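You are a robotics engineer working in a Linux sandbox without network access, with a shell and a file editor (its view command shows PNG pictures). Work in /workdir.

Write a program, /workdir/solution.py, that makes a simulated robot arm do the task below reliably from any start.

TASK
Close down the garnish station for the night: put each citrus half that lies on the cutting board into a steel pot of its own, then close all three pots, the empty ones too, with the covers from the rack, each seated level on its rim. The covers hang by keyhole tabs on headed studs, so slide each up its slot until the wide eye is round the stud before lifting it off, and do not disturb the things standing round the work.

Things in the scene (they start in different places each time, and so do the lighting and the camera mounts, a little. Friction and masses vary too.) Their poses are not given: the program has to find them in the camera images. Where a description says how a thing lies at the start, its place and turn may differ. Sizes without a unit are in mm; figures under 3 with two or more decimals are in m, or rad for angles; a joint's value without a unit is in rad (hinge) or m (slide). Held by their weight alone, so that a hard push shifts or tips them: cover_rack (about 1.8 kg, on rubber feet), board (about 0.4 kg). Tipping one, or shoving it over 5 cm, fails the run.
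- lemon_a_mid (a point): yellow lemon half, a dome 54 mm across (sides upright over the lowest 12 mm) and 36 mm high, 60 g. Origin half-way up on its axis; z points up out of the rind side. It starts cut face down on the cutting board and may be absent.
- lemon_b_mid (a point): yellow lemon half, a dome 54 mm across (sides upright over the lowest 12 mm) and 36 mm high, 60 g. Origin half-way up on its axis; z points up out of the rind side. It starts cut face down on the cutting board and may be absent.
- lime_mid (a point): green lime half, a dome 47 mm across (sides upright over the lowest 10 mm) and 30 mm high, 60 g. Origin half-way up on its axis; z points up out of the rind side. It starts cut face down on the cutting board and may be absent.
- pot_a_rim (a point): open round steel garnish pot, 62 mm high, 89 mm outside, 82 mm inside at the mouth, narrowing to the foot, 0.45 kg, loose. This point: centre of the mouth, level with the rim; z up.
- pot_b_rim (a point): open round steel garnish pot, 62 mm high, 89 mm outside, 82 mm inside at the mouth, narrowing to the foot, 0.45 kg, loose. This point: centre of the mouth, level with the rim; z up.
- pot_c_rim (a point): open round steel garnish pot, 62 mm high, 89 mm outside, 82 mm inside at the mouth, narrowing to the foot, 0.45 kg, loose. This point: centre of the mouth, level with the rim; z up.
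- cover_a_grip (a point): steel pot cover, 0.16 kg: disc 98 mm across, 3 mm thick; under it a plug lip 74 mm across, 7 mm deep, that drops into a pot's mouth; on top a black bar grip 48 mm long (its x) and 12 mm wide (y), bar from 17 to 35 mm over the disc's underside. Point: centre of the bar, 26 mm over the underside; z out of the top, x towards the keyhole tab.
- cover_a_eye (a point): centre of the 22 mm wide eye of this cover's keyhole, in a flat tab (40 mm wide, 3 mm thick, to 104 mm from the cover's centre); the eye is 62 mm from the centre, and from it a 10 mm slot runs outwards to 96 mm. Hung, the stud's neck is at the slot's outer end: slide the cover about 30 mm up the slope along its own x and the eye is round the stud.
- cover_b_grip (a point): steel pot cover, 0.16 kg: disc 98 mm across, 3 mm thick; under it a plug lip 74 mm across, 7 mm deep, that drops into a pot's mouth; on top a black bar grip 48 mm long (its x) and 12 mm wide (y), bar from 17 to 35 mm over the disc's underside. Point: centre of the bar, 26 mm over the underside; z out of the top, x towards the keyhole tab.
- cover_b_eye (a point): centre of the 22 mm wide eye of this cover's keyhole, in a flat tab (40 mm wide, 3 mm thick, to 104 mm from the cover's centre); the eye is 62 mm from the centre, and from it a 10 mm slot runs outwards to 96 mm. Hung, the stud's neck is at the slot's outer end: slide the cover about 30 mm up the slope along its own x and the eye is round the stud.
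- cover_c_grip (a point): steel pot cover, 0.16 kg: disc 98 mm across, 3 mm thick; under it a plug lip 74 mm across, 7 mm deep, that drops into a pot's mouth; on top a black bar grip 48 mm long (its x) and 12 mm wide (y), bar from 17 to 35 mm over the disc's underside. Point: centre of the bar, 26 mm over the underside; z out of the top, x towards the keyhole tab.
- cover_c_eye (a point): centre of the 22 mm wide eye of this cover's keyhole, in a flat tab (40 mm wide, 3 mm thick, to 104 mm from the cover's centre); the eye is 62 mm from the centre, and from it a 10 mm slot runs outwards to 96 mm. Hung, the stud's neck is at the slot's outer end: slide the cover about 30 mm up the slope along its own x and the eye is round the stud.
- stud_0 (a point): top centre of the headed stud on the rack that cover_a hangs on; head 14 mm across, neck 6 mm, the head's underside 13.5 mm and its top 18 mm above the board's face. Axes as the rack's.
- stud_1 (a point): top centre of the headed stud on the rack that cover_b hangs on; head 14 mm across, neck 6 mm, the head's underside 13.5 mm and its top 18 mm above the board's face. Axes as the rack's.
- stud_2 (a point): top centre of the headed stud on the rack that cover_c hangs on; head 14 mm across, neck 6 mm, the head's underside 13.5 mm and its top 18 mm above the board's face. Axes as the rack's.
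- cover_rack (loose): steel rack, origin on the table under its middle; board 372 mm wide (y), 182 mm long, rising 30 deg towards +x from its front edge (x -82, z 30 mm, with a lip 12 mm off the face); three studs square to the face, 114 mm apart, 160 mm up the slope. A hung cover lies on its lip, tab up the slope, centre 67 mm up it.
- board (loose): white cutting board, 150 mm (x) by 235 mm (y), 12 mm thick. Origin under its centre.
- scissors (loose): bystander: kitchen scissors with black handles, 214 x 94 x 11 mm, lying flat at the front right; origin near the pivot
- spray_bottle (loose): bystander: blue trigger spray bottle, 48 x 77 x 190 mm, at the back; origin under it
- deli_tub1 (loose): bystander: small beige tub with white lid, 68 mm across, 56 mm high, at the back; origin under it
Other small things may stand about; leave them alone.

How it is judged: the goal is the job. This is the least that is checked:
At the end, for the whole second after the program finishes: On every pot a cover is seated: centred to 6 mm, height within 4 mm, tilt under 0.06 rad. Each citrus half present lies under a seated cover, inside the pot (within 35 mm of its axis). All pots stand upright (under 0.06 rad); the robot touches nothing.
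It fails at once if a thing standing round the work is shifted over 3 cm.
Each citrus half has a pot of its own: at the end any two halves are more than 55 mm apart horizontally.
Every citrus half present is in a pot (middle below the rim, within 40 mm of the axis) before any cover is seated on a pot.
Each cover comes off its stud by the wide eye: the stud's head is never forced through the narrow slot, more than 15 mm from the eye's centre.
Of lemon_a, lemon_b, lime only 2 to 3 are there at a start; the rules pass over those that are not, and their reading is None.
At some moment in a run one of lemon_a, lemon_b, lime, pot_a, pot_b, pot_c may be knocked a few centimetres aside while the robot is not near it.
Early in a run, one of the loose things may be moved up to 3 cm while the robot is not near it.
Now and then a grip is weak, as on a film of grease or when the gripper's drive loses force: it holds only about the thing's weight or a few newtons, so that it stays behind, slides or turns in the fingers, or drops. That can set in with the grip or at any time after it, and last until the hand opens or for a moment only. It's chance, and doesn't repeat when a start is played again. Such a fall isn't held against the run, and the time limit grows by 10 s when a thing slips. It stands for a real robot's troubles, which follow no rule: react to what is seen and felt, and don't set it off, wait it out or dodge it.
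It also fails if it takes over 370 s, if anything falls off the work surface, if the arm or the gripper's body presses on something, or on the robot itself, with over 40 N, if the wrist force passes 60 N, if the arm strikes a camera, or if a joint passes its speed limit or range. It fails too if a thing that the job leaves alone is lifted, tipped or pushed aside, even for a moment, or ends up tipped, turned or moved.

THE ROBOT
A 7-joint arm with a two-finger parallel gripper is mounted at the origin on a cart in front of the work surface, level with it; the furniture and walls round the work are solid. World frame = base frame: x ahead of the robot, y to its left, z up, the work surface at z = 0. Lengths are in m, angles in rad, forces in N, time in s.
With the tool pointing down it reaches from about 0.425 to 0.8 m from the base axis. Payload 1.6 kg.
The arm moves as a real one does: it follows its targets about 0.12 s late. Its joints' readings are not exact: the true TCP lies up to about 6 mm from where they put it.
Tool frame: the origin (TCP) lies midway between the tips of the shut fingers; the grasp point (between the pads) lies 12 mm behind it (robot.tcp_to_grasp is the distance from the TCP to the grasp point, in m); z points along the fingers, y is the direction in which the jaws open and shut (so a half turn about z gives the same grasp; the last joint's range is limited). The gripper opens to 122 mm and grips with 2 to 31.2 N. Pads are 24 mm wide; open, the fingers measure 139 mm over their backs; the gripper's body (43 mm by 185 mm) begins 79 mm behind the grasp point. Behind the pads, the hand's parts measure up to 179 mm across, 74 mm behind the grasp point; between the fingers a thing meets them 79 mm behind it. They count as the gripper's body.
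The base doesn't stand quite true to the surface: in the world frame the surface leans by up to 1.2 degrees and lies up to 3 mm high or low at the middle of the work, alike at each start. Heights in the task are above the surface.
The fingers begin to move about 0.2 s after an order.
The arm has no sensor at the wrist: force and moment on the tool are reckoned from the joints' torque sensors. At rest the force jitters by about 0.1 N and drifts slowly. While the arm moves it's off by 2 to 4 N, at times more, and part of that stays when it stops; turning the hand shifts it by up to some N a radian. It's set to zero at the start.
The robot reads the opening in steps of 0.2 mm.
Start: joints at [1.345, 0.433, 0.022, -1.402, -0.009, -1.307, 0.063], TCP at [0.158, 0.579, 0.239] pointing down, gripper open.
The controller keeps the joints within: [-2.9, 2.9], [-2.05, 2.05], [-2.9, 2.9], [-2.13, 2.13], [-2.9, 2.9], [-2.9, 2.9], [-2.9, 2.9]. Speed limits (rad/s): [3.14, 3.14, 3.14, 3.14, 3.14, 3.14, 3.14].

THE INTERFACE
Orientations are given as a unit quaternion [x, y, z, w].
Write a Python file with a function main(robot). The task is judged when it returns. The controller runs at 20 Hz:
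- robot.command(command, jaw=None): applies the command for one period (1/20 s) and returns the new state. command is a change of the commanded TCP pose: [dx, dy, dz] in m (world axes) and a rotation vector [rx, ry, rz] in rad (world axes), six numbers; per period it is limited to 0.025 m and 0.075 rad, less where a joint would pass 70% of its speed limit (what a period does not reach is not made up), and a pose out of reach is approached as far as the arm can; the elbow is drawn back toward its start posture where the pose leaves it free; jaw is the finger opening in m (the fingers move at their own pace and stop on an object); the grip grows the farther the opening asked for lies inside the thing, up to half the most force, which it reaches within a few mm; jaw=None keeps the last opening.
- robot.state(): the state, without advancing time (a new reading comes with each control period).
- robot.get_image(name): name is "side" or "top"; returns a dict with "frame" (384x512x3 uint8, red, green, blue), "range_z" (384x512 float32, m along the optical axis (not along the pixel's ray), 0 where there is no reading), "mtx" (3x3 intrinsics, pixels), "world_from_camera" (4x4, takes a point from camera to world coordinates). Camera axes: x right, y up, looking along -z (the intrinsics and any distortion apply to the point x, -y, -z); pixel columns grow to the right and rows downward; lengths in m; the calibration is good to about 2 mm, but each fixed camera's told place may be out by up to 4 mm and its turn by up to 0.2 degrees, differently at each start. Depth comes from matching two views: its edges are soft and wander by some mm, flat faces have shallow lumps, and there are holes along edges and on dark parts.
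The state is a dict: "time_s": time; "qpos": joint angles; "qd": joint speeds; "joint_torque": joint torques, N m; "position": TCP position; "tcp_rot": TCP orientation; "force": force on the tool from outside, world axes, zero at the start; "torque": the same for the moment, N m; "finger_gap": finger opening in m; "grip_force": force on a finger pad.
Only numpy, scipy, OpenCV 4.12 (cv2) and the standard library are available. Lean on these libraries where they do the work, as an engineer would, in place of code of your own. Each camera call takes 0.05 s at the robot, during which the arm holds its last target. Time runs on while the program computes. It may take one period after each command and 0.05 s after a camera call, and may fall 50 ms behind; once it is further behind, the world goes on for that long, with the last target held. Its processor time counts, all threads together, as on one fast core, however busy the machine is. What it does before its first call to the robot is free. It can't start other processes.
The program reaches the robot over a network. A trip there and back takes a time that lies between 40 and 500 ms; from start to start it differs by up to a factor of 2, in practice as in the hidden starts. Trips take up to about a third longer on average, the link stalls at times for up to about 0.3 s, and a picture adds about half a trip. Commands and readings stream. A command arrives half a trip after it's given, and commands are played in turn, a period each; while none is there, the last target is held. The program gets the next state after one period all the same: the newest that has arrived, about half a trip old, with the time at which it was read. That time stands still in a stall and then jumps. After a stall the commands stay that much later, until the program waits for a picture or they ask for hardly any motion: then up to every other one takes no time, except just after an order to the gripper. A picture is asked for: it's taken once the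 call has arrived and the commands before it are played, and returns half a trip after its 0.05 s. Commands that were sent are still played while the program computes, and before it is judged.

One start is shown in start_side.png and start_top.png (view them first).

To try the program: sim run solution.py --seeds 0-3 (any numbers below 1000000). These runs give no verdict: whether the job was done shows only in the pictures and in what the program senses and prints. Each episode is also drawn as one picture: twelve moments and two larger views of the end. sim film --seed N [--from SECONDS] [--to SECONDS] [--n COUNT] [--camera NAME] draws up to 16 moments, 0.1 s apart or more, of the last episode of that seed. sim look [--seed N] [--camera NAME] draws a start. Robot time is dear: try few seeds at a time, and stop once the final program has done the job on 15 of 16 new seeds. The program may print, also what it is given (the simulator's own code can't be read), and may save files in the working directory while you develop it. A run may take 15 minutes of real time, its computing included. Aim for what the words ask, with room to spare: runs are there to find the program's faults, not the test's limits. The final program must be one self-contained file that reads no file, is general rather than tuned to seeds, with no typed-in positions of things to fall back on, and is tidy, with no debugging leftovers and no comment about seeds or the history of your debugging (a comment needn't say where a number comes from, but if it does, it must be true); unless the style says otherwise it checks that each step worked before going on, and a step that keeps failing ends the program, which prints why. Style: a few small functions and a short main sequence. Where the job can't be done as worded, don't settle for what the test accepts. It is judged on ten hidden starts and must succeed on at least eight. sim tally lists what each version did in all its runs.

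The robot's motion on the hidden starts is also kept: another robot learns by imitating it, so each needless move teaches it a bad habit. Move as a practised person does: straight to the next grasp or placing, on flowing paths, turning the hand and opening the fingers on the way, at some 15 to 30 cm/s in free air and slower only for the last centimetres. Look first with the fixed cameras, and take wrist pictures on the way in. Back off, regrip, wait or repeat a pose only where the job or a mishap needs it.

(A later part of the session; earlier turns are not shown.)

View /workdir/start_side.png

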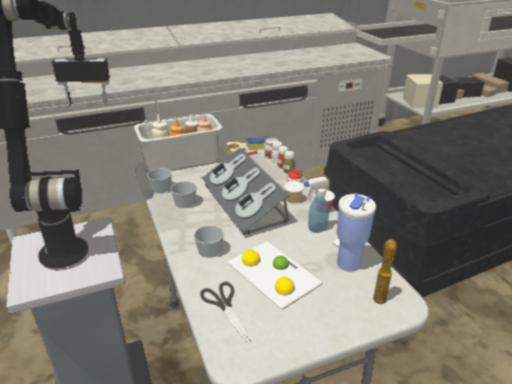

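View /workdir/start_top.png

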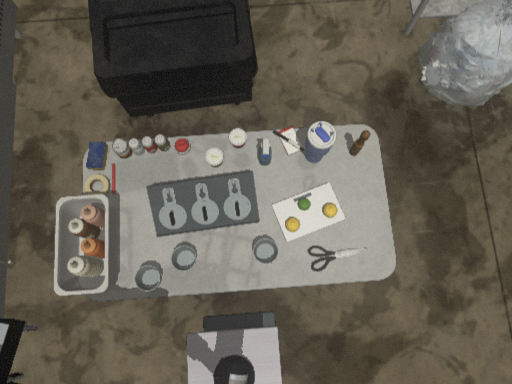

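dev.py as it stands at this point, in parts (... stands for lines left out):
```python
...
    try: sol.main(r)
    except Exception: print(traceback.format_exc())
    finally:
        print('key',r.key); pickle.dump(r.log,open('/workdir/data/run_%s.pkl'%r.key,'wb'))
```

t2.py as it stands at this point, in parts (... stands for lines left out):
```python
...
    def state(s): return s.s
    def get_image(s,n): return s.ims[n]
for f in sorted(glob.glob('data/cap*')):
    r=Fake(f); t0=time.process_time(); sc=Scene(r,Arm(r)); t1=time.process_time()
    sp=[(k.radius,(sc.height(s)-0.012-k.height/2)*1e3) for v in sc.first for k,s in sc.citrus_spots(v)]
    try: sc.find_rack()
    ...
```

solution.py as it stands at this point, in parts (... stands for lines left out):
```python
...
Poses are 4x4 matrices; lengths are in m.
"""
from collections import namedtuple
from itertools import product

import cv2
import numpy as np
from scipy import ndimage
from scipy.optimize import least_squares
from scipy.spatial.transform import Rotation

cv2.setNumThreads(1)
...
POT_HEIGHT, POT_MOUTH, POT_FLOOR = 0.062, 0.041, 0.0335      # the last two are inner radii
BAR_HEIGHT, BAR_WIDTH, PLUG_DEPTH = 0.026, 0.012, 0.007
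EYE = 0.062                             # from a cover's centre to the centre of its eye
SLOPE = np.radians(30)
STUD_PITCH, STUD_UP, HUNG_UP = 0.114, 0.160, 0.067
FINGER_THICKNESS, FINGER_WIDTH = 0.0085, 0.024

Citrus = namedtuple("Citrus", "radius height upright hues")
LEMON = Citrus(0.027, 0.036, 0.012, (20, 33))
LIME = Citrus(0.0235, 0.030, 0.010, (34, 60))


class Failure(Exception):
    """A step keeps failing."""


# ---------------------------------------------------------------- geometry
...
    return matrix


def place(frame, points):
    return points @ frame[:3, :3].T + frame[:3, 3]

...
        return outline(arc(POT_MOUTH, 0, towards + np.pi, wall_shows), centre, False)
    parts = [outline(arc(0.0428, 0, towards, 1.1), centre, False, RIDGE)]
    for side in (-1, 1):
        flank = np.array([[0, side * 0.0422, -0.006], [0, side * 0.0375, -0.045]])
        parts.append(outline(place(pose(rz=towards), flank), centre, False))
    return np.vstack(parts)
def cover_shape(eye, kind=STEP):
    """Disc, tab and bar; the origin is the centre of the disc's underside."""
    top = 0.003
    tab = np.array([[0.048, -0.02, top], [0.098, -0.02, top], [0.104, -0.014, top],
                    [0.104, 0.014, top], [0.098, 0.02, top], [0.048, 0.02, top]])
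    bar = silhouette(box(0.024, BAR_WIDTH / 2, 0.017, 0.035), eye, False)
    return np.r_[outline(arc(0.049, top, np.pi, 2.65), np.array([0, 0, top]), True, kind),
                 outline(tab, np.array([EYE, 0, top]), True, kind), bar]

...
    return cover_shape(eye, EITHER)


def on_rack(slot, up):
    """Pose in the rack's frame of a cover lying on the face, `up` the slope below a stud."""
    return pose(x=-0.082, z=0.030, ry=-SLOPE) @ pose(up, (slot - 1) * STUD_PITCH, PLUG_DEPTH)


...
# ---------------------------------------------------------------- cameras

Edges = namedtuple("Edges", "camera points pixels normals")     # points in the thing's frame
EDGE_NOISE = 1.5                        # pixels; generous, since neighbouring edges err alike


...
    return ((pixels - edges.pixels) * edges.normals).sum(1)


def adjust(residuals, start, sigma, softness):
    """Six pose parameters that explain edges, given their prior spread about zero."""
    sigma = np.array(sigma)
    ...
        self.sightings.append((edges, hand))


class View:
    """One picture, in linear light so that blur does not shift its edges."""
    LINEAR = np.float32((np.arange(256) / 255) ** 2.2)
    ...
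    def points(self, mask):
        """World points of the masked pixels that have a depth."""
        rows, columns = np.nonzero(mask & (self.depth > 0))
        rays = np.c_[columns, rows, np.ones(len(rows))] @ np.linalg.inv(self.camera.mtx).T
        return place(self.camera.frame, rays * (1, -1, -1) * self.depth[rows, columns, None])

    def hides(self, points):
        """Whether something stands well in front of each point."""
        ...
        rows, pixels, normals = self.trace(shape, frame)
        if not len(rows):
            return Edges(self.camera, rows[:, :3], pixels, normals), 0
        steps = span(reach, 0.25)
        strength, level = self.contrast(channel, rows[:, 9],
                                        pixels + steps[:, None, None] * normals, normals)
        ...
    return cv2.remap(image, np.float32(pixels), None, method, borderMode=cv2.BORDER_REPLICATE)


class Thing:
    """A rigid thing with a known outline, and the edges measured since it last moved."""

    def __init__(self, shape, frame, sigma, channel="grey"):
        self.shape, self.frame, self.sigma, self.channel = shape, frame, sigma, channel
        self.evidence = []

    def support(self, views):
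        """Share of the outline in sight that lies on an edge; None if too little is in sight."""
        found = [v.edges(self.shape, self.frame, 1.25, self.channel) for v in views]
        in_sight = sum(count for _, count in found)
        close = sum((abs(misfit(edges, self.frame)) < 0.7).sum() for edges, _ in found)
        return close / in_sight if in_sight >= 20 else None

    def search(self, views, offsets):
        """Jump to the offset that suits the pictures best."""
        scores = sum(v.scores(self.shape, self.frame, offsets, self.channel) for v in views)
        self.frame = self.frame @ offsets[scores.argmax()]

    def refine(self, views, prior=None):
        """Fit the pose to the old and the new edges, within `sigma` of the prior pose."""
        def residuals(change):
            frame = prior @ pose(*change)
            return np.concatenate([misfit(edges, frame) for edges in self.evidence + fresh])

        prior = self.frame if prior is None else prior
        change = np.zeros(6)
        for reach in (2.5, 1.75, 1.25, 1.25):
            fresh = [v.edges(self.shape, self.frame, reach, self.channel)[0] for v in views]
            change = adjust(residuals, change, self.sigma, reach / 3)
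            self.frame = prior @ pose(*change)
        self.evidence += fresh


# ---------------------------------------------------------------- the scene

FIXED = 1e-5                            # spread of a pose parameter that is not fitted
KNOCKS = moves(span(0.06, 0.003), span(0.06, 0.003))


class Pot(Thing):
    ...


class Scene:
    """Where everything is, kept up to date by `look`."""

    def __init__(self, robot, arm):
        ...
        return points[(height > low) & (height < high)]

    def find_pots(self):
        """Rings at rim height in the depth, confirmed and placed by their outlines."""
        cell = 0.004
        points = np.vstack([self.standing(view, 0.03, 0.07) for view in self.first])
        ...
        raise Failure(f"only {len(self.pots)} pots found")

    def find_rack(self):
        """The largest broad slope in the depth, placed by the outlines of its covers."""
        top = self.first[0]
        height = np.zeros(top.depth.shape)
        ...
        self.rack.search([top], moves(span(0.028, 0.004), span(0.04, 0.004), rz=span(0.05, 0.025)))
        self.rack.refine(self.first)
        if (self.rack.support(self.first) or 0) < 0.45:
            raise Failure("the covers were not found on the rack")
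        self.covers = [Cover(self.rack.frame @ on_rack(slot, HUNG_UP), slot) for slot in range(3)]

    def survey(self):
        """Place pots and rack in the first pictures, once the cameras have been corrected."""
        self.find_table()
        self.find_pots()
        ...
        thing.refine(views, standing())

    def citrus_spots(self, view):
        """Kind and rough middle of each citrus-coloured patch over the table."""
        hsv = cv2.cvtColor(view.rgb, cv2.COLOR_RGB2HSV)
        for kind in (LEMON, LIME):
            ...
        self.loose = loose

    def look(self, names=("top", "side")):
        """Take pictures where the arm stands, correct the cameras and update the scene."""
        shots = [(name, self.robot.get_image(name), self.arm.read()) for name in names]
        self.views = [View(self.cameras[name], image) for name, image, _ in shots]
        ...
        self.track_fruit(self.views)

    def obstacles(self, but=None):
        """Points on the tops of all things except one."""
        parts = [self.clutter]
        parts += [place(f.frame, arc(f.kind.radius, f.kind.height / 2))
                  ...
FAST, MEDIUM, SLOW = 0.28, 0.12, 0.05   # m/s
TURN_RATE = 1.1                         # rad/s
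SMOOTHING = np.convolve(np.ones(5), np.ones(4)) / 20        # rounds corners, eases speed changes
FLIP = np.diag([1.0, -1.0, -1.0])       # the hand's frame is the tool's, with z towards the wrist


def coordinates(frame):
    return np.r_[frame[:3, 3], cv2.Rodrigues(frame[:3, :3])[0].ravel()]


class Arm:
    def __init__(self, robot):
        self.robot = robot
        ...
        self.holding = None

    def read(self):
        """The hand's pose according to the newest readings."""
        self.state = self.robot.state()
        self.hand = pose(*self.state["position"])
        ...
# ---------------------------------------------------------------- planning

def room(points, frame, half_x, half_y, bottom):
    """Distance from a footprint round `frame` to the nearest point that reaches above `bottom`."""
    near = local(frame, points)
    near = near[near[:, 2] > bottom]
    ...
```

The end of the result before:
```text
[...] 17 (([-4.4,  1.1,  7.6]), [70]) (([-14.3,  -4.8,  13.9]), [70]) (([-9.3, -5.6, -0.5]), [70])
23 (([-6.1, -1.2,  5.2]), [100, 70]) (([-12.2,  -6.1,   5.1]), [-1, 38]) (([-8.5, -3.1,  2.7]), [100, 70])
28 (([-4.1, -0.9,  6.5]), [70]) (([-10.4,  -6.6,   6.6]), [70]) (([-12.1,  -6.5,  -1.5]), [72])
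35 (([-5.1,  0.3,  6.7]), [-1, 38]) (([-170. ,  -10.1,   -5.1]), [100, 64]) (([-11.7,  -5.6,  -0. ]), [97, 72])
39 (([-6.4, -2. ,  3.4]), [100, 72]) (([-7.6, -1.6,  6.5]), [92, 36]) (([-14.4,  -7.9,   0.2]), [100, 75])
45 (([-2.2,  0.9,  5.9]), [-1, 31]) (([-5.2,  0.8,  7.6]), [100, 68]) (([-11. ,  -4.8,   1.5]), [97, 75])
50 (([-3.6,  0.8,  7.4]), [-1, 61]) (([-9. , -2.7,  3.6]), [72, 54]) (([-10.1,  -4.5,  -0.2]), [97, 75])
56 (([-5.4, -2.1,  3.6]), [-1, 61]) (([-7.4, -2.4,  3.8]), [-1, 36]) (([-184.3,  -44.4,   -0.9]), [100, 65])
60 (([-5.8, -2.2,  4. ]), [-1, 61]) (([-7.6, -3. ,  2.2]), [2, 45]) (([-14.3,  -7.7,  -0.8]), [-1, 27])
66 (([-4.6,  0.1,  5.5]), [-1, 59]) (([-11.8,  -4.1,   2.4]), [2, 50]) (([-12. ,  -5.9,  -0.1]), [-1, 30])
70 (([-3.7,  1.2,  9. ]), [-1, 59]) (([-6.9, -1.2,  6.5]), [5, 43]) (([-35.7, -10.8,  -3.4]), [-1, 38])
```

```bash
cd /workdir; python3 - <<'E'
s=open('part1.py').read()
s=s.replace("[0, side * 0.0422, -0.006], [0, side * 0.0375, -0.045]","[0, side * 0.0433, -0.006], [0, side * 0.0385, -0.045]")
s=s.replace("""    tab = np.array([[0.048, -0.02, top], [0.098, -0.02, top], [0.104, -0.014, top],
                    [0.104, 0.014, top], [0.098, 0.02, top], [0.048, 0.02, top]])""","""    tab = np.array([[0.048, -0.0195, top], [0.098, -0.0195, top], [0.104, -0.014, top],
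                    [0.104, 0.014, top], [0.098, 0.0195, top], [0.048, 0.0195, top]])""")
s=s.replace("arc(0.049, top, np.pi, 2.65)","arc(0.0483, top, np.pi, 2.65)")
s=s.replace("steps = span(reach, 0.25)","steps = span(reach, 0.125)")
s=s.replace("TRIES = 4\n","")
s=s.replace('''Citrus = namedtuple("Citrus", "radius height upright hues")
LEMON = Citrus(0.027, 0.036, 0.012, (20, 33))
LIME = Citrus(0.0235, 0.030, 0.010, (34, 60))


class Failure(Exception):
    """A step keeps failing."""
''','''Citrus = namedtuple("Citrus", "radius height upright hues saturation")
LEMON = Citrus(0.027, 0.036, 0.012, (20, 33), 120)
LIME = Citrus(0.0235, 0.030, 0.010, (34, 60), 95)


class Setback(Exception):
    """A step did not work; the job goes on from what is then seen."""


class Failure(Exception):
    """The job cannot be finished."""
''')
a=s.index("def adjust("); b=s.index("class View:")
s=s[:a]+'''def joined(many):
    """Several sets of edges from one camera as one."""
    return Edges(many[0].camera, *(np.vstack(column) for column in list(zip(*many))[1:]))


def adjust(residuals, start, sigma, softness):
    """Six pose parameters that explain edges, given their prior spread about zero."""
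    sigma = np.array(sigma)
    weights = 1 / np.hypot(1, residuals(start) / softness) / EDGE_NOISE
    return sigma * least_squares(lambda v: np.r_[weights * residuals(v * sigma), v],
                                 start / sigma, method="lm", xtol=0.1, ftol=0.01).x


class Camera:
    """A fixed camera whose told pose is corrected by sightings of the hand."""

    def __init__(self, image):
        self.mtx = image["mtx"]
        self.told = self.frame = image["world_from_camera"]
        self.correction = np.zeros(6)
        self.sightings = []

    def project(self, points):
        """Pixels and depths of world points."""
        seen = local(self.frame, points) * (1, -1, -1)
        return (seen / seen[..., 2:]) @ self.mtx[:2].T, seen[..., 2]

    def rays(self, pixels):
        """World directions through pixels, each of unit depth."""
        seen = np.c_[pixels, np.ones(len(pixels))] @ np.linalg.inv(self.mtx).T
        return seen * (1, -1, -1) @ self.frame[:3, :3].T

    def calibrate(self, view, hand):
        def residuals(correction):
            self.frame = self.told @ pose(*correction)
            return misfit(evidence, np.eye(4))

        for reach in (1.75, 1.25) if self.sightings else (3.5, 2.5, 1.5, 1.25):
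            edges = view.edges(hand_shape, hand, reach)[0]
            edges = edges._replace(points=place(hand, edges.points))
            evidence = joined(self.sightings + [edges])
            self.correction = adjust(residuals, self.correction, [0.004] * 3 + [0.003] * 3,
                                     reach / 3)
            self.frame = self.told @ pose(*self.correction)
        self.sightings.append(edges)


'''+s[b:]
s=s.replace('''        rays = np.c_[columns, rows, np.ones(len(rows))] @ np.linalg.inv(self.camera.mtx).T
        return place(self.camera.frame, rays * (1, -1, -1) * self.depth[rows, columns, None])
''','''        rays = self.camera.rays(np.c_[columns, rows])
        return self.camera.frame[:3, 3] + rays * self.depth[rows, columns, None]
''')
s=s[:s.index("class Thing:")]+'''class Thing:
    """A rigid thing with a known outline, and the edges measured since it last moved."""
    channel = "grey"
    kept = slice(-2, None)              # which of a camera's pictures remain as evidence

    def __init__(self, shape, frame, sigma):
        self.shape, self.frame, self.sigma = shape, frame, sigma
        self.evidence = {}

    def support(self, views):
        """Share of the outline in sight that lies on an edge; NaN if too little is in sight."""
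        found = [v.edges(self.shape, self.frame, 1.25, self.channel) for v in views]
        in_sight = sum(count for _, count in found)
        close = sum((abs(misfit(edges, self.frame)) < 0.7).sum() for edges, _ in found)
        return close / in_sight if in_sight >= 20 else np.nan

    def search(self, views, offsets):
        """Start afresh from the offset that suits the pictures best."""
        scores = sum(v.scores(self.shape, self.frame, offsets, self.channel) for v in views)
        self.frame, self.evidence = self.frame @ offsets[scores.argmax()], {}

    def refine(self, views=(), prior=None):
        """Fit the pose to the old and the new edges, within `sigma` of the prior pose."""
        def residuals(change):
            frame = prior @ pose(*change)
            return np.concatenate([[], *(misfit(edges, frame) for edges in evidence)])

        prior = self.frame if prior is None else prior
        change = coordinates(relative(prior, self.frame)) * (np.array(self.sigma) > FIXED)
        old = [joined(many) for many in self.evidence.values()]
        for reach in (2.5, 1.5, 1.25) if views else (1.5,):
            fresh = [v.edges(self.shape, self.frame, reach, self.channel)[0] for v in views]
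            evidence = old + fresh
            change = adjust(residuals, change, self.sigma, reach / 3)
            self.frame = prior @ pose(*change)
        for edges in fresh:
            if len(edges.points) >= 20:
                self.evidence[edges.camera] = [*self.evidence.get(edges.camera, ()), edges][self.kept]
'''
s=s.replace('''def place(frame''','''def coordinates(frame):
    return np.r_[frame[:3, 3], cv2.Rodrigues(frame[:3, :3])[0].ravel()]


def place(frame''')
s=s.replace('''EDGE_NOISE = 1.5 ''','''FIXED = 1e-5                            # spread of a pose parameter that is not fitted
EDGE_NOISE = 1.5 ''')
open('part1.py','w').write(s)
E
cat > part2.py <<'E'


# ---------------------------------------------------------------- the things

KNOCKS = moves(span(0.1, 0.004), span(0.1, 0.004))
NUDGES = moves(span(0.036, 0.004), span(0.036, 0.004))
FACE = pose(x=-0.082, z=0.030, ry=-SLOPE)       # the rack's face, from its front edge


class Pot(Thing):
    def __init__(self, frame):
        super().__init__(pot_shape, frame, [0.02, 0.02, 0.004, FIXED, FIXED, FIXED])
        self.filled = self.lost = False
        self.cover = None

    def holds(self, point):
        x, y, z = local(self.frame, point)
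        return np.hypot(x, y) < POT_MOUTH and z < 0

    def absent(self, side):
        """Whether the side camera's depth, which shadows do not upset, misses the near wall."""
        x, y, _ = local(self.frame, side.camera.frame[:3, 3])
        wall = place(self.frame, np.vstack([arc(0.041, -0.02, np.arctan2(y, x), 0.8),
                                            arc(0.039, -0.035, np.arctan2(y, x), 0.8)]))
        pixels, expected = side.camera.project(wall)
        depth = sample(side.depth, pixels[None], cv2.INTER_NEAREST)[0]
        usable = (depth > 0) & ~side.hides(wall)
        return usable.sum() > 20 and np.median(abs(depth - expected)[usable]) > 0.025


class Fruit(Thing):
    channel = "blue"

    def __init__(self, kind, frame):
        super().__init__(citrus_shape(kind), frame, [0.02, 0.02, 0.004, FIXED, FIXED, FIXED])
        self.kind = kind


class Rack(Thing):
    kept = slice(3)

    def __init__(self, frame):
        super().__init__(rack_shape(range(3)), frame, [0.02, 0.02, 0.004, FIXED, FIXED, 0.05])

    def stud_through(self, frame):
        """Where a stud passes through the keyhole of a cover at `frame`, in the cover's axes."""
        for slot in range(3):
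            x, y, z = relative(frame, self.frame @ on_rack(slot, STUD_UP))[:3, 3]
            if 0.045 < x < 0.102 and abs(y) < 0.015 and abs(z) < 0.008:
                return np.array([x, y])
        return None


class Cover(Thing):
    LOOSE = [0.01, 0.01, 0.006, 0.1, 0.1, 0.1]

    def __init__(self, frame, slot=None):
        super().__init__(free_cover_shape, frame, self.LOOSE)
        self.slot = slot                # the stud it hangs on until it is first touched
        self.lost = False


# ---------------------------------------------------------------- the scene

class Scene:
    """Where everything is, kept up to date by `look`."""

    def __init__(self, robot):
        self.robot, self.arm = robot, Arm(robot)
        images = {name: robot.get_image(name) for name in ("top", "side")}
        self.cameras = {name: Camera(image) for name, image in images.items()}
        self.first = self.views = [View(self.cameras[n], image) for n, image in images.items()]
        self.pots, self.covers, self.rack = [], [], None
        self.loose, self.lookalikes, self.fruit_count = [], [], 3
        self.find_table()
        self.track_fruit(self.first[:1])
        self.fruit_count = len(self.loose)
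        if self.fruit_count < 2:
            raise Failure("fewer than two citrus halves were found")

    def height(self, points):
        return points[..., 2] - points[..., :2] @ self.table[:2] - self.table[2]

    def depth_points(self, view, mask):
        """Masked points of a view, less the error that its depth makes on the table."""
        points = view.points(mask)
        error = self.depth_tables[view.camera] - self.table
        points[:, 2] -= points[:, :2] @ error[:2] + error[2]
        return points

    def standing(self, view, low, high, mask=True):
        """A view's points between two heights over the table, in front of the robot."""
        points = self.depth_points(view, mask & (view.depth < 2.0))
        height = self.height(points)
        return points[(height > low) & (height < high) & (points[:, 0] > REACH[0] - 0.05)]

    def find_table(self):
        """The table's plane as each camera's depth has it, and what stands or lies on it."""
        top = self.first[0]
        sparse = np.zeros(top.depth.shape, bool)
        sparse[::4, ::4] = True
        self.depth_tables = {}
        for view in self.first:
            points = view.points(sparse)
            points = points[in_reach(points) & (abs(points[:, 2]) < 0.03)]
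            self.depth_tables[view.camera] = fit_plane(points, 0.003)
        self.table = np.mean(list(self.depth_tables.values()), 0)
        flat = self.standing(top, -0.015, 0.03, top.rgb.max(2) < 70)
        flat[:, 2] += 0.02 - self.height(flat)
        self.clutter = np.r_[self.standing(top, 0.03, 0.45)[::2], flat]

    def find_pots(self):
        """Rings at rim height in the depth, confirmed and placed by their outlines."""
        cell = 0.004
        points = np.vstack([self.standing(view, 0.03, 0.07) for view in self.first])
        xs, ys = np.arange(0, REACH[1], cell), np.arange(-REACH[1], REACH[1], cell)
        taken = np.minimum(np.histogram2d(points[:, 0], points[:, 1], (xs, ys))[0], 1)
        radius = np.hypot(*np.mgrid[-16:17, -16:17]) * cell
        ring = (abs(radius - 0.04) < 0.006) - 1.5 * (radius < 0.028) - (abs(radius - 0.058) < 0.006)
        score = cv2.filter2D(taken, -1, ring)
        peaks = np.argwhere((score == ndimage.maximum_filter(score, 31)) & (score > 15))
        offsets = moves(span(0.012, 0.003), span(0.012, 0.003), span(0.009, 0.003))
        for i, j in sorted(peaks, key=lambda peak: -score[tuple(peak)]):
            pot = Pot(on_plane(self.table, xs[i] + cell / 2, ys[j] + cell / 2, POT_HEIGHT))
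            pot.search(self.first, offsets)
            pot.refine(self.first)
            if (in_reach(pot.frame[:3, 3]) and pot.support(self.first) > 0.55
                    and all(apart(pot.frame, other.frame) > 0.08 for other in self.pots)):
                self.pots.append(pot)
            if len(self.pots) == 3:
                return
        raise Failure(f"only {len(self.pots)} pots were found")

    def find_rack(self):
        """The largest broad slope in the depth, placed by the outlines of its covers."""
        top = self.first[0]
        height = np.zeros(top.depth.shape)
        height[top.depth > 0] = self.height(self.depth_points(top, True))
        raised = np.uint8((height > 0.03) & (height < 0.135))
        for operation, size in (cv2.MORPH_CLOSE, 3), (cv2.MORPH_OPEN, 21):
            raised = cv2.morphologyEx(raised, operation, np.ones((size, size)))
        labels, count = ndimage.label(raised)
        if not count:
            raise Failure("the rack was not found")
        face = max((top.points(labels == i + 1) for i in range(count)),
                   key=lambda points: in_reach(points).sum())
        plane = fit_plane(face[::4], 0.005)
        middle = face[abs(face[:, :2] @ plane[:2] + plane[2] - face[:, 2]) < 0.015].mean(0)
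        self.rack = Rack(on_plane(self.table, *middle[:2], yaw=np.arctan2(plane[1], plane[0])))
        self.rack.search([top], moves(span(0.028, 0.004), span(0.04, 0.004), rz=span(0.05, 0.025)))
        self.rack.refine(self.first)
        if not self.rack.support(self.first) > 0.45:
            raise Failure("the covers were not found on the rack")
        self.covers = [Cover(self.rack.frame @ on_rack(slot, HUNG_UP), slot) for slot in range(3)]

    def survey(self):
        """Place pots and rack in the first pictures, once the cameras have been corrected."""
        self.find_table()
        self.find_pots()
        self.level_table()
        self.find_rack()
        for thing in self.pots + self.loose:
            self.clutter = self.clutter[np.hypot(*local(thing.frame, self.clutter).T[:2]) > 0.065]
        self.lookalikes = [spot for view in self.first for _, spot in self.citrus_spots(view)
                           if all(apart(pose(*spot), f.frame) > 0.06 for f in self.loose)]

    def level_table(self):
        """Take the table's height from the rims, which two cameras place better than depth does."""
        rims = np.array([pot.frame[:3, 3] for pot in self.pots])
        self.table[2] += np.median(self.height(rims)) - POT_HEIGHT

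    def upright(self, frame, height):
        return on_plane(self.table, *frame[:2, 3], height, heading(frame))

    def follow(self, thing, height, offsets, plausible=lambda moved: True):
        """Update a thing that stands on the table and may have been moved. False if not seen."""
        thing.refine(prior=self.upright(thing.frame, height))
        support = thing.support(self.views)
        if support < 0.55:
            moved = copy(thing)
            moved.search(self.views, offsets)
            moved.refine(self.views)
            if not (moved.support(self.views) > max(0.55, support + 0.15) and plausible(moved)):
                return False
            thing.frame, thing.evidence = moved.frame, moved.evidence
        elif support > 0:
            thing.refine(self.views, self.upright(thing.frame, height))
        return support >= 0

    def track_pot(self, pot):
        others = [other.frame[:2, 3] for other in self.pots if other is not pot]
        places = (pot.frame @ KNOCKS)[:, None, :2, 3]
        free = np.linalg.norm(places - others, axis=2).min(1) > 0.075
        side = self.views[-1]
        seen = self.follow(pot, POT_HEIGHT, KNOCKS[free], lambda moved: not moved.absent(side))
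        pot.lost = not seen and (pot.lost or pot.absent(side))

    def check_seat(self, pot):
        """Take a cover for loose again if it is seen to lie askew or high on its pot."""
        cover = pot.cover
        if pot.absent(self.views[-1]):
            cover.search(self.views, KNOCKS)
        cover.evidence = {}
        seen = copy(cover)
        seen.evidence = {}
        seen.refine(self.views)
        if seen.support(self.views) > 0.45:
            cover.frame = seen.frame
            pot.frame, pot.evidence = self.upright(cover.frame, POT_HEIGHT), {}
            error = relative(pot.frame, cover.frame)
            if error[2, 2] < np.cos(0.055) or abs(error[2, 3]) > 0.004:
                pot.cover, pot.lost, cover.lost = None, True, True

    def track_rack(self):
        hung = [cover for cover in self.covers if cover.slot is not None]
        self.rack.refine(prior=self.upright(self.rack.frame, 0))
        if hung:
            self.rack.shape = rack_shape([cover.slot for cover in hung])
            self.follow(self.rack, 0, NUDGES)
        for cover in hung:
            cover.frame = self.rack.frame @ on_rack(cover.slot, HUNG_UP)

    def citrus_spots(self, view):
        """Kind and rough middle of each citrus-coloured patch over the table."""
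        hsv = cv2.cvtColor(view.rgb, cv2.COLOR_RGB2HSV)
        for kind in (LEMON, LIME):
            mask = cv2.inRange(hsv, (kind.hues[0], kind.saturation, 40), (kind.hues[1], 255, 255))
            _, labels, stats, _ = cv2.connectedComponentsWithStats(mask)
            for label in np.flatnonzero(stats[1:, cv2.CC_STAT_AREA] > 25) + 1:
                points = self.depth_points(view, labels == label)
                if len(points) > 10:
                    spot = np.median(points, 0)
                    ray = spot - view.camera.frame[:3, 3]
                    spot += 0.22 * kind.radius * ray / np.linalg.norm(ray)
                    if in_reach(spot) and -0.01 < self.height(spot) < 0.13:
                        yield kind, spot

    def missing_fruit(self):
        return (self.fruit_count - len(self.loose) - sum(pot.filled for pot in self.pots)
                - isinstance(self.arm.holding, Fruit))

    def track_fruit(self, views):
        """Update which pots hold a half, and where the other halves lie."""
        for fruit in self.loose[:]:
            fruit.refine()
            if fruit.support(views) < 0.3:
                self.loose.remove(fruit)
            else:
                fruit.refine(views)
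                if fruit.support(views) < 0.45:
                    self.loose.remove(fruit)
        spots = [spot for view in views for spot in self.citrus_spots(view)
                 if not self.arm.holding or apart(pose(*spot[1]), self.arm.hand) > 0.045]
        for pot in self.pots:
            if any(pot.holds(spot) for _, spot in spots):
                pot.filled = True
            elif pot.filled and not pot.cover and self.in_full_view(pot, views[0]):
                pot.filled = False
        if self.missing_fruit() > 0:
            found = [self.fit_fruit(kind, spot, views) for kind, spot in spots
                     if not any(pot.holds(spot) for pot in self.pots)
                     and all(np.linalg.norm(spot - other) > 0.05 for other in self.lookalikes)]
            for support, fruit in sorted(found, key=lambda pair: -pair[0]):
                if (support > 0.45 and self.missing_fruit() > 0
                        and all(apart(fruit.frame, f.frame) > 0.035 for f in self.loose)):
                    self.loose.append(fruit)

    def in_full_view(self, pot, view):
        floor = place(pot.frame, np.r_[arc(0.04, 0), arc(0.02, -0.03)])
        return (view.camera is self.cameras["top"] and not view.hides(floor).any()
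                and pot.support([view]) > 0.7)

    def fit_fruit(self, kind, spot, views):
        """The better of a half lying cut face down and one that has rolled over."""
        fits = []
        for roll in (0, np.pi) if self.pots else (0,):
            fruit = Fruit(kind, on_plane(self.table, *spot[:2], self.height(spot)) @ pose(rx=roll))
            fruit.search(views, moves(span(0.012, 0.003), span(0.012, 0.003),
                                      span(0.009 * (len(views) - 1), 0.003)))
            fruit.refine(views)
            fits.append((np.nan_to_num(fruit.support(views)) - 0.03 * roll, fruit))
        return max(fits, key=lambda pair: pair[0])

    def bars(self, top):
        """Rough poses of covers, from the black bars in the top view and the depth round them."""
        _, labels, stats, centres = cv2.connectedComponentsWithStats(np.uint8(top.rgb.max(2) < 55))
        rows, columns = np.indices(labels.shape)
        for label in np.flatnonzero(abs(stats[:, cv2.CC_STAT_AREA] - 85) < 65):
            bar = labels == label
            disc = np.hypot(columns - centres[label, 0], rows - centres[label, 1]) < 11
            points = self.depth_points(top, disc & ~ndimage.binary_dilation(bar, iterations=2))
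            if len(points) < 60 or not in_reach(points.mean(0)):
                continue
            plane = fit_plane(points, 0.004)
            if not -0.005 < self.height(points.mean(0)) < 0.15 or np.hypot(*plane[:2]) > 2:
                continue
            level = on_plane(plane, *points.mean(0)[:2]) @ pose(z=BAR_HEIGHT - 0.005)
            eye = local(level, top.camera.frame[:3, 3])
            rays = top.camera.rays(np.argwhere(bar)[:, ::-1]) @ level[:3, :3]
            flat = (eye - rays * eye[2] / rays[:, 2:])[:, :2]
            along = np.linalg.svd(flat - flat.mean(0), full_matrices=False)[2][0]
            yield level @ pose(*flat.mean(0), -BAR_HEIGHT, rz=np.arctan2(along[1], along[0]))

    def find_cover(self, cover):
        """Look all over the table for a cover that has got away."""
        about_bar = pose(z=BAR_HEIGHT)
        offsets = about_bar @ moves(span(0.004, 0.004), z=span(0.008, 0.004), rx=span(0.24, 0.08),
                                    ry=span(0.24, 0.08), rz=span(0.08, 0.08)) @ pose(z=-BAR_HEIGHT)
        best = 0.4
        for frame in self.bars(self.views[0]):
            if any(np.linalg.norm((frame - other.frame)[:3, 3]) < 0.03
                   for other in self.covers if other is not cover and not other.lost):
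                continue
            for yaw in (0, np.pi):
                trial = Cover(frame @ pose(rz=yaw))
                trial.search(self.views, offsets)
                trial.refine(self.views)
                trial.evidence = {}
                trial.refine(self.views)
                if trial.support(self.views) > best:
                    best = trial.support(self.views)
                    cover.frame, cover.evidence, cover.lost = trial.frame, trial.evidence, False

    def look(self, names=("top", "side")):
        """Take pictures where the arm stands, correct the cameras and update the scene."""
        self.arm.hold(0.1)
        shots = [(name, self.robot.get_image(name), self.arm.read()) for name in names]
        self.views = [View(self.cameras[name], image) for name, image, _ in shots]
        for view, (_, _, hand) in zip(self.views, shots):
            view.camera.calibrate(view, hand)
        if not self.pots:
            self.survey()
        if "side" in names:
            for pot in self.pots:
                if not pot.cover:
                    self.track_pot(pot)
                elif "top" in names:
                    self.check_seat(pot)
            self.level_table()
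            self.track_fruit(self.views)
        self.track_rack()
        if len(names) == 2:
            self.arm.target = self.arm.read()

    def obstacles(self, but=None):
        """Points on the tops of all things except one."""
        parts = [self.clutter]
        parts += [place(self.upright(f.frame, self.height(f.frame[:3, 3])),
                        arc(f.kind.radius, f.kind.height / 2)) for f in self.loose if f is not but]
        parts += [place(pot.frame, arc(0.049, 0.003)) for pot in self.pots if pot is not but]
        parts += [place(c.frame, cover_shape(np.array([0, 0, 1.0]))[:, :3])
                  for c in self.covers if c is not but and c is not self.arm.holding]
        if self.rack:
            lip = np.linspace((0, -0.186, 0.012), (0, 0.186, 0.012), 40)
            parts.append(place(self.rack.frame @ FACE, lip))
        return np.vstack(parts)


# ---------------------------------------------------------------- the arm

FAST, MEDIUM, SLOW = 0.28, 0.13, 0.05   # m/s
TURN_RATE = 1.1                         # rad/s
SMOOTHING = np.convolve(np.ones(5), np.ones(4)) / 20        # rounds corners, eases speed changes
FLIP = np.diag([1.0, -1.0, -1.0])       # the hand's frame is the tool's, with z towards the wrist
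SHOULDER, WRIST, FOLDED = np.array([0, 0, 0.204]), 0.306, 0.447     # FOLDED: least span of the two


class Arm:
    def __init__(self, robot):
        self.robot = robot
        self.target = self.read()
        self.jaw = self.state["finger_gap"]
        self.holding, self.held_width = None, 0.0

    def read(self):
        """The hand's pose according to the newest readings."""
        self.state = self.robot.state()
        self.hand = pose(*self.state["position"])
        self.hand[:3, :3] = Rotation.from_quat(self.state["tcp_rot"]).as_matrix() @ FLIP
        return self.hand

    def step(self, frame):
        turn = cv2.Rodrigues(frame[:3, :3] @ self.target[:3, :3].T)[0].ravel()
        self.robot.command(np.r_[frame[:3, 3] - self.target[:3, 3], turn], self.jaw)
        self.target = frame
        self.read()

    def hold(self, seconds):
        for _ in range(round(seconds / PERIOD)):
            self.step(self.target)

    def grip(self, thing, width):
        self.jaw, self.holding, self.held_width = max(width - 0.025, 0), thing, width
        self.hold(0.35)

    def release(self, opening):
        self.jaw, self.holding = opening, None
        self.hold(0.3)

    def check_hold(self):
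        """Raise a setback if the fingers have closed on nothing."""
        if self.holding and self.state["finger_gap"] < 0.7 * self.held_width:
            self.holding.lost, self.holding = True, None
            raise Setback("the thing slipped from the fingers")

    def move(self, legs, jaw=None, blocked=lambda: False):
        """Flow through (pose, speed) legs; the jaw changes after the first. False if blocked."""
        knots = np.array([coordinates(self.target)] + [coordinates(frame) for frame, _ in legs])
        steps = np.diff(knots, axis=0)
        times = np.r_[0, np.cumsum(np.maximum(
            np.linalg.norm(steps[:, :3], axis=1) / [speed for _, speed in legs],
            np.linalg.norm(steps[:, 3:], axis=1) / TURN_RATE) + 1e-6)]
        margin = len(SMOOTHING) - 1
        clock = np.arange(1 - margin, np.ceil(times[-1] / PERIOD) + margin + 1) * PERIOD
        path = np.stack([np.convolve(np.interp(clock, times, k), SMOOTHING, "valid")
                         for k in knots.T], 1)
        for count, point in enumerate(path):
            if jaw is not None and count * PERIOD >= times[1]:
                self.jaw = jaw
            self.step(pose(*point))
            self.check_hold()
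            if blocked():
                return False
        return True

    def force_guard(self, limit, within=1.0):
        """A test for a change of force over `limit` while the hand is still near here."""
        force, position = self.state["force"], self.state["position"]
        return lambda: (np.linalg.norm(self.state["force"] - force) > limit
                        and np.linalg.norm(self.state["position"] - position) < within)

    def settle(self):
        """Hold until the readings show the hand at its target. How far it stays above it."""
        for _ in range(20):
            if self.hand[2, 3] - self.target[2, 3] < 0.001:
                break
            self.step(self.target)
        return self.hand[2, 3] - self.target[2, 3]


# ---------------------------------------------------------------- planning

def room(points, frame, half_x, half_y, bottom):
    """Distance from a footprint round `frame` to the nearest point that reaches above `bottom`."""
    near = local(frame, points)
    near = near[near[:, 2] > bottom]
    return np.hypot(*np.maximum(abs(near[:, :2]) - (half_x, half_y), 0).T).min(initial=1.0)


def best_turn(scene, thing, frame, parts=(), grip=np.eye(4)):
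    """The hand's pose for `frame` turned about its z, that turns least and leaves room.

    Each part is its pose in the hand, its footprint, and the room that it wants.
    """
    points = scene.obstacles(thing)
    points = points[np.linalg.norm(points[:, :2] - frame[:2, 3], axis=1) < 0.2]
    body = (np.eye(4), (0.0215, 0.0925, 0.068), 0.03)
    preferred = np.clip(heading(scene.arm.target), -0.8, 0.8)

    def cost(hand):
        crowding = sum(max(0, 1 - room(points, hand @ offset, *footprint) / wanted)
                       for offset, footprint, wanted in (body, *parts))
        return 6 * crowding + abs(heading(hand) - preferred)

    hands = [frame @ pose(rz=yaw) @ grip for yaw in span(np.pi, 0.1)]
    return min((hand for hand in hands if abs(heading(hand)) < 1.6), key=cost)


def within_reach(hand):
    """The hand's pose, leant outwards if the elbow could not fold far enough for it."""
    x, y = hand[:2, 3] / np.linalg.norm(hand[:2, 3])
    leant = hand.copy()
    for angle in np.arange(0, 0.3, 0.01):
        leant[:3, :3] = pose(rx=-y * angle, ry=x * angle)[:3, :3] @ hand[:3, :3]
        if np.linalg.norm(place(leant, np.array([0, 0, WRIST])) - SHOULDER) > FOLDED:
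            break
    return leant


def route(scene, start, goal):
    """Legs of an arc on which the hand and its load clear everything."""
    points = scene.obstacles()
    load = {Fruit: 0.01, Cover: 0.022}.get(type(scene.arm.holding), 0.0)
    first, last = coordinates(start), coordinates(goal)

    def clear(*fractions):
        line = first[:2] + np.linspace(*fractions, 12)[:, None] * (last - first)[:2]
        distance = KDTree(line).query(points[:, :2], distance_upper_bound=0.125)[0]
        return max(points[distance < 0.07, 2].max(initial=0.02) + load,
                   points[distance < 0.125, 2].max(initial=0) - 0.085) + 0.025

    def at(fraction, height):
        point = first + fraction * (last - first)
        point[2] = max(point[2], height)
        return pose(*point)

    cruise = clear(0, 1) + 0.005
    return [(at(0, clear(0, 0.2) - 0.01), 0.15), (at(0.25, cruise), FAST), (at(0.75, cruise), FAST),
            (at(0.97, clear(0.8, 1) - 0.015), FAST), (goal, MEDIUM)]


def travel(scene, goal, jaw=None):
    scene.arm.move(route(scene, scene.arm.target, goal), jaw)


def look_from_aside(scene, frame, side=1):
    """Swing the arm off a place, a load staying over the table, and look."""
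    azimuth = np.arctan2(frame[1, 3], frame[0, 3])
    azimuth += -0.5 if side < 0 or (scene.arm.holding and azimuth > 0.2) else 0.45
    travel(scene, pose(0.5 * np.cos(azimuth), 0.5 * np.sin(azimuth),
                       0.16 if scene.arm.holding else 0.24, rz=heading(scene.arm.target)))
    scene.look()


def hover_over(scene, pot, hover, lead=(), blocked=lambda: False):
    """Carry the load to `hover()` until a look from there shows the pot below it."""
    arm = scene.arm
    for _ in range(4):
        goal = hover()
        if not arm.move([*lead, *route(scene, lead[-1][0] if lead else arm.target, goal)],
                        blocked=blocked):
            return False
        lead, blocked = (), lambda: False
        scene.look()
        arm.check_hold()
        if pot.lost:
            look_from_aside(scene, pot.frame)
        elif apart(goal, hover()) < 0.015:
            return True
    raise Failure("a pot can no longer be found")


# ---------------------------------------------------------------- the citrus

def citrus_grasp(scene, fruit):
    """The fingertips on the top of the half's upright sides, and the opening to come in with."""
    opening = 2 * fruit.kind.radius + 0.026
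    fingers = (np.eye(4), (FINGER_WIDTH / 2, opening / 2 + FINGER_THICKNESS, 0.0), 0.015)
    height = scene.height(fruit.frame[:3, 3]) - fruit.kind.height / 2 + fruit.kind.upright - 0.002
    tips = scene.upright(fruit.frame, max(height, 0.012))
    return within_reach(best_turn(scene, fruit, tips, [fingers])), opening


def pick_citrus(scene, fruit):
    arm = scene.arm
    grasp, opening = citrus_grasp(scene, fruit)
    travel(scene, grasp @ pose(z=0.07), opening)
    scene.look(("side",) if len(fruit.evidence) == 2 else ("top", "side"))
    if fruit not in scene.loose:
        raise Setback("a citrus half was no longer where it had been")
    grasp, _ = citrus_grasp(scene, fruit)
    if not arm.move([(grasp @ pose(z=0.05), MEDIUM), (grasp @ pose(z=0.012), MEDIUM), (grasp, SLOW)],
                    blocked=arm.force_guard(12)):
        scene.loose.remove(fruit)
        raise Setback("the fingers met something on the way down")
    scene.loose.remove(fruit)
    arm.grip(fruit, 2 * fruit.kind.radius)


def put_citrus(scene, fruit, pot):
    """Lower the half as deep as the fingers fit into the narrowing pot, and let go."""
    arm = scene.arm
    corner = np.hypot(fruit.kind.radius + 0.0015 + FINGER_THICKNESS, FINGER_WIDTH / 2)
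    depth = (POT_MOUTH - corner) / (POT_MOUTH - POT_FLOOR) * (POT_HEIGHT - 0.003)

    def at(height):
        return within_reach(best_turn(scene, pot, pot.frame @ pose(z=-depth)) @ pose(z=depth + height))

    hover_over(scene, pot, lambda: at(0.04))
    arm.move([(at(0.02), MEDIUM), (at(-depth), 0.08)], blocked=arm.force_guard(12))
    arm.release(arm.state["finger_gap"] + 0.003)
    pot.filled = True


def stow_citrus(scene):
    """The nearest loose half into a pot; far pots first, so that none passes over a full one."""
    fruit = min(scene.loose, key=lambda f: apart(f.frame, scene.arm.target))
    pick_citrus(scene, fruit)
    empty = sorted((p for p in scene.pots if not p.filled), key=lambda p: apart(p.frame, fruit.frame))
    put_citrus(scene, fruit, empty[len(scene.loose)])


# ---------------------------------------------------------------- the covers

GRIP = pose(x=0.005, z=BAR_HEIGHT - 0.0125)     # the hand in a cover's frame, over its mass
COVER_OPENING = 0.036


def grasp_cover(scene, cover):
    """Close on the bar. The hand's pose in the cover's frame, or None if citrus comes first."""
    arm = scene.arm
    grip = GRIP if abs(heading(cover.frame)) < np.pi / 2 else GRIP @ pose(rz=np.pi)
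    if cover.frame[2, 2] < 0.6:
        raise Failure("a fallen cover leans too steeply to be taken by its bar")
    travel(scene, cover.frame @ grip @ pose(z=0.05), COVER_OPENING)
    scene.look()
    if scene.loose or scene.missing_fruit() > 0:
        raise Setback("a citrus half is not in its pot")
    if cover.slot is None:
        cover.refine()
        if scene.rack.stud_through(cover.frame) is not None:
            on_stud(scene, cover, cover.frame)
    grasp = cover.frame @ grip
    cover.slot = None
    if not arm.move([(grasp @ pose(z=0.03), MEDIUM), (grasp @ pose(z=0.01), MEDIUM), (grasp, SLOW)],
                    blocked=arm.force_guard(12)):
        cover.lost = True
        raise Setback("the fingers met something on the way to a cover")
    arm.grip(cover, BAR_WIDTH)
    return grip


def on_stud(scene, cover, expected):
    """Place a cover that lies on the rack's face, however far up its slot it is."""
    seen = Thing(cover_shape, expected, [0.004, 0.002, 0.0005, FIXED, FIXED, 0.02])
    seen.search(scene.views, moves(span(0.036, 0.002)))
    seen.refine(scene.views)
    cover.frame, cover.evidence = seen.frame, {}
    cover.lost = not seen.support(scene.views) > 0.4
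    if cover.lost:
        scene.arm.release(COVER_OPENING)
        raise Setback("a cover is not where it should be on the rack")


def unhook(scene, cover, grip):
    """Slide the eye round the stud and see that it is. The legs that lift the cover off."""
    arm = scene.arm
    stud = scene.rack.stud_through(cover.frame)
    if stud is not None:
        slid = cover.frame @ pose(x=stud[0] - EYE, z=0.001)
        arm.move([(slid @ grip, 0.07)])
        scene.look(("top",))
        on_stud(scene, cover, slid)
        stud = scene.rack.stud_through(cover.frame)
        if stud is None or np.linalg.norm(stud - (EYE, 0)) > 0.005:
            arm.release(COVER_OPENING)
            raise Setback("a cover did not follow the hand up its slot")
        centred = slid @ pose(*(stud - (EYE, 0)) / 2) @ grip
    else:
        centred = arm.target
    return [(centred, SLOW), (centred @ pose(z=0.015), SLOW), (centred @ pose(z=0.04), MEDIUM)]


def measure_grip(scene, grip):
    """The grip as it was taken, unless the pictures show that the bar has slid or turned."""
    taken = Thing(free_cover_shape, scene.arm.hand @ np.linalg.inv(grip),
                  [0.003, FIXED, 0.002, FIXED, 0.04, FIXED])
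    seen = copy(taken)
    seen.search(scene.views, pose(z=BAR_HEIGHT) @ moves(
        span(0.018, 0.003), z=np.arange(-0.015, 0.007, 0.003), ry=span(0.6, 0.04)) @ pose(z=-BAR_HEIGHT))
    seen.refine(scene.views)
    slipped = seen.support(scene.views) > max(0.4, taken.support(scene.views) + 0.08)
    return relative(seen.frame, scene.arm.hand) if slipped else grip


def seat_pose(scene, pot, grip):
    """The hand's pose with the cover seated and its tab clear of everything."""
    tab = (np.linalg.inv(grip) @ pose(x=0.076), (0.028, 0.02, -0.03), 0.03)
    return best_turn(scene, pot, pot.frame, [tab], grip)


def lower_cover(scene, seat):
    """Lower the lip into the mouth, feeling round for it if the rim is in the way."""
    arm = scene.arm
    start = arm.state["force"][2]

    def on_rim():
        return arm.settle() > 0.002 or arm.state["force"][2] - start > 4

    low = pose(z=0.001) @ seat
    arm.move([(pose(z=0.015) @ seat, MEDIUM), (low, 0.035)])
    if not on_rim():
        return True
    turns = np.arange(0, 3.5 * np.pi, 0.4)
    arm.move([(pose(r * np.cos(a), r * np.sin(a)) @ low, 0.04)
              for a, r in zip(turns, np.minimum(0.003 + turns * 0.0015, 0.009))] + [(low, 0.04)])
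    arm.hold(0.6)
    return not on_rim()


def close_pot(scene):
    """A cover onto an open pot: a fallen one first, otherwise from right to left."""
    arm = scene.arm
    spare = [c for c in scene.covers if all(c is not pot.cover for pot in scene.pots)]
    cover = min(spare, key=lambda c: (c.slot is not None, c.slot))
    pot = min((p for p in scene.pots if not p.cover),
              key=lambda p: (apart(p.frame, cover.frame) > 0.05, p.frame[1, 3]))
    grip = grasp_cover(scene, cover)
    lift = unhook(scene, cover, grip)
    if not hover_over(scene, pot, lambda: pose(z=0.035) @ seat_pose(scene, pot, grip), lift,
                      arm.force_guard(12, within=0.025)):
        arm.move(lift[:1])
        arm.release(COVER_OPENING)
        cover.lost = True
        raise Setback("a cover caught on something as it was lifted")
    grip = measure_grip(scene, grip)
    seat = seat_pose(scene, pot, grip)
    seated = lower_cover(scene, seat)
    arm.release(COVER_OPENING)
    cover.frame = seat @ np.linalg.inv(grip)
    if not seated:
        cover.lost = pot.lost = True
        raise Setback("a cover's lip did not go into the pot")
    pot.cover = cover


# ---------------------------------------------------------------- the job

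def recover(scene):
    """Find what has got away: from where the arm is, or else from either side."""
    def lost_covers():
        return [cover for cover in scene.covers if cover.lost]

    here = scene.arm.target
    for side in (1, -1):
        look_from_aside(scene, here, side)
        for cover in lost_covers():
            scene.find_cover(cover)
            for pot in scene.pots:
                if not cover.lost and not pot.cover and scene.sits_on(cover, pot):
                    pot.cover = cover
        if scene.missing_fruit() <= 0 and not lost_covers():
            return
    raise Setback("a cover cannot be found" if lost_covers() else "a citrus half cannot be found")


def next_step(scene):
    """Do the next thing that the scene calls for. True once all is done and has been checked."""
    if scene.missing_fruit() > 0 or any(cover.lost for cover in scene.covers):
        recover(scene)
    elif scene.loose:
        stow_citrus(scene)
    elif not all(pot.cover for pot in scene.pots):
        close_pot(scene)
    else:
        look_from_aside(scene, scene.arm.target)
        return all(pot.cover for pot in scene.pots)
    return False


def main(robot):
    setbacks = []
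    try:
        scene = Scene(robot)
        for _ in range(30):
            try:
                if next_step(scene):
                    print("Done: the citrus is in the pots and all three covers are seated.")
                    return
            except Setback as setback:
                print(f"Setback: {setback}.")
                setbacks.append(str(setback))
                if setbacks.count(setbacks[-1]) > 4:
                    raise Failure(f"again and again, {setback}")
        raise Failure("the steps do not lead to an end")
    except Failure as failure:
        print(f"Gave up: {failure}.")
E
python3 - <<'E'
s=open('/workdir/part1.py').read()
s=s.replace("from itertools","from copy import copy\nfrom itertools").replace("from scipy.spatial.transform","from scipy.spatial import KDTree\nfrom scipy.spatial.transform")
s=s.replace("return pose(x=-0.082, z=0.030, ry=-SLOPE) @ pose(up","return FACE @ pose(up").replace("def on_rack(","FACE = pose(x=-0.082, z=0.030, ry=-np.radians(30))      # the rack's face, from its front edge\n\n\ndef on_rack(").replace("SLOPE = np.radians(30)\n","")
p=open('/workdir/part2.py').read()
p=p.replace("FACE = pose(x=-0.082, z=0.030, ry=-SLOPE)       # the rack's face, from its front edge\n","")
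a=p.index("    def check_seat"); b=p.index("    def track_rack")
p=p[:a]+'''    def sits_on(self, cover, pot):
        """Whether a cover lies level at rim height, as it can only with its lip in the mouth."""
        error = relative(self.upright(pot.frame, POT_HEIGHT), cover.frame)
        return (error[2, 2] > np.cos(0.05) and abs(error[2, 3]) < 0.0035
                and apart(cover.frame, pot.frame) < 0.02)

    def check_seat(self, pot):
        """Follow a closed pot by its cover, which is loose again if it is seen to lie askew."""
        seen = Cover(pot.cover.frame)
        if pot.absent(self.views[-1]) or seen.support(self.views) < 0.25:
            seen.search(self.views, KNOCKS)
        seen.refine(self.views)
        if seen.support(self.views) > 0.45:
            pot.cover.frame = seen.frame
            if apart(seen.frame, pot.frame) > 0.015:
                pot.frame, pot.evidence = self.upright(seen.frame, POT_HEIGHT), {}
            if not self.sits_on(seen, pot):
                pot.cover.lost, pot.lost, pot.cover = True, True, None

'''+p[b:]
open('/workdir/solution.py','w').write(s+p)
E
rm part1.py part2.py; sed -i 's/from part1/from solution/' t1.py
cat > dev.py <<'E'
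import sys, pickle, time, traceback, os, importlib.util
import numpy as np
np.set_printoptions(precision=1,suppress=True,linewidth=170)
spec=importlib.util.spec_from_file_location('sol','/workdir/solution.py'); sol=importlib.util.module_from_spec(spec); spec.loader.exec_module(sol)
class Rec:
    def __init__(s,r): s.r=r; s.log=[]; s.tcp_to_grasp=r.tcp_to_grasp; s.scene=None; s.key=None; s.hook=None
    def command(s,c,jaw=None):
        if s.hook and s.scene: jaw=s.hook(s,jaw)
        st=s.r.command(c,jaw); s.log.append(('cmd',np.array(c),jaw,st,s.scene.arm.target if s.scene else None)); return st
    def state(s): return s.r.state()
    def get_image(s,n):
        im=s.r.get_image(n); s.log.append(('img',n,im,s.r.state()))
        if s.key is None: s.key='%.5f'%im['world_from_camera'][0,3]
        return im
def mm(f): return sol.coordinates(f)*1e3
def main(robot,hook=None):
    r=Rec(robot); r.hook=hook; old=sol.Scene.look; last={}
    def look(self,*a,**k):
        r.scene=self; old(self,*a,**k)
        r.log.append(('look',dict(pots=[p.frame for p in self.pots],rack=self.rack.frame,loose=[f.frame for f in self.loose],cams={n:c.frame for n,c in self.cameras.items()},covers=[c.frame for c in self.covers],target=self.arm.target,table=self.table.copy(),dt={n:self.depth_tables[c] for n,c in self.cameras.items()})))
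        o=''
        for n,t in list(zip('abc',self.pots))+[('R',self.rack)]:
            if n not in last or np.linalg.norm(t.frame[:3,3]-last[n])>0.0025: o+=' %s%s'%(n,t.frame[:3,3]*1e3)
            last[n]=t.frame[:3,3]
            if getattr(t,'lost',0): o+=' LOST'+n
        st=(len(self.loose),[int(p.filled) for p in self.pots])
        if o or st!=last.get('st'): print('t%.1f'%self.arm.state['time_s'],o,'loose',*[f.frame[:3,3]*1e3 for f in self.loose],st[1])
        last['st']=st
    sol.Scene.look=look
    os_=sol.on_stud
    def on_stud(scene,cover,exp):
        os_(scene,cover,exp); st=scene.rack.stud_through(cover.frame); print('  t%.1f stud'%scene.arm.state['time_s'],None if st is None else (st-(sol.EYE,0))*1e3,end='')
    sol.on_stud=on_stud
    mg=sol.measure_grip
    def measure_grip(scene,grip):
        g=mg(scene,grip)
        if g is not grip: print('  regrip',mm(g@np.linalg.inv(grip)),end='')
        return g
    sol.measure_grip=measure_grip
    lc=sol.lower_cover
    def lower_cover(scene,seat):
        s0=scene.arm.state; ok=lc(scene,seat); s=scene.arm.state; print('  lowered',ok,'%.1fs'%(s['time_s']-s0['time_s']),'df',s['force']-s0['force'],'dp',(s['position']-scene.arm.target[:3,3])*1e3,'yaw %.1f'%sol.heading(seat)); return ok
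    sol.lower_cover=lower_cover
    so=sol.Scene.sits_on
    def sits_on(self,cover,pot):
        ok=so(self,cover,pot); e=sol.relative(self.upright(pot.frame,sol.POT_HEIGHT),cover.frame)
        print('   seat','abc'[self.pots.index(pot)],'' if ok else 'NO',e[:3,3]*1e3,'%.3f'%np.arccos(e[2,2]),'%.2f'%cover.support(self.views),end=';'); return ok
    sol.Scene.sits_on=sits_on
    try: sol.main(r)
    except Exception: print(traceback.format_exc())
    finally:
        print('key',r.key); pickle.dump(r.log,open('/workdir/data/run_%s.pkl'%r.key,'wb'))
E
sed -i 's/Scene(r,Arm(r))/Scene(r)/' t2.py; python3 t2.py | cut -c1-100; sim run dev.py --seeds 0-3
```

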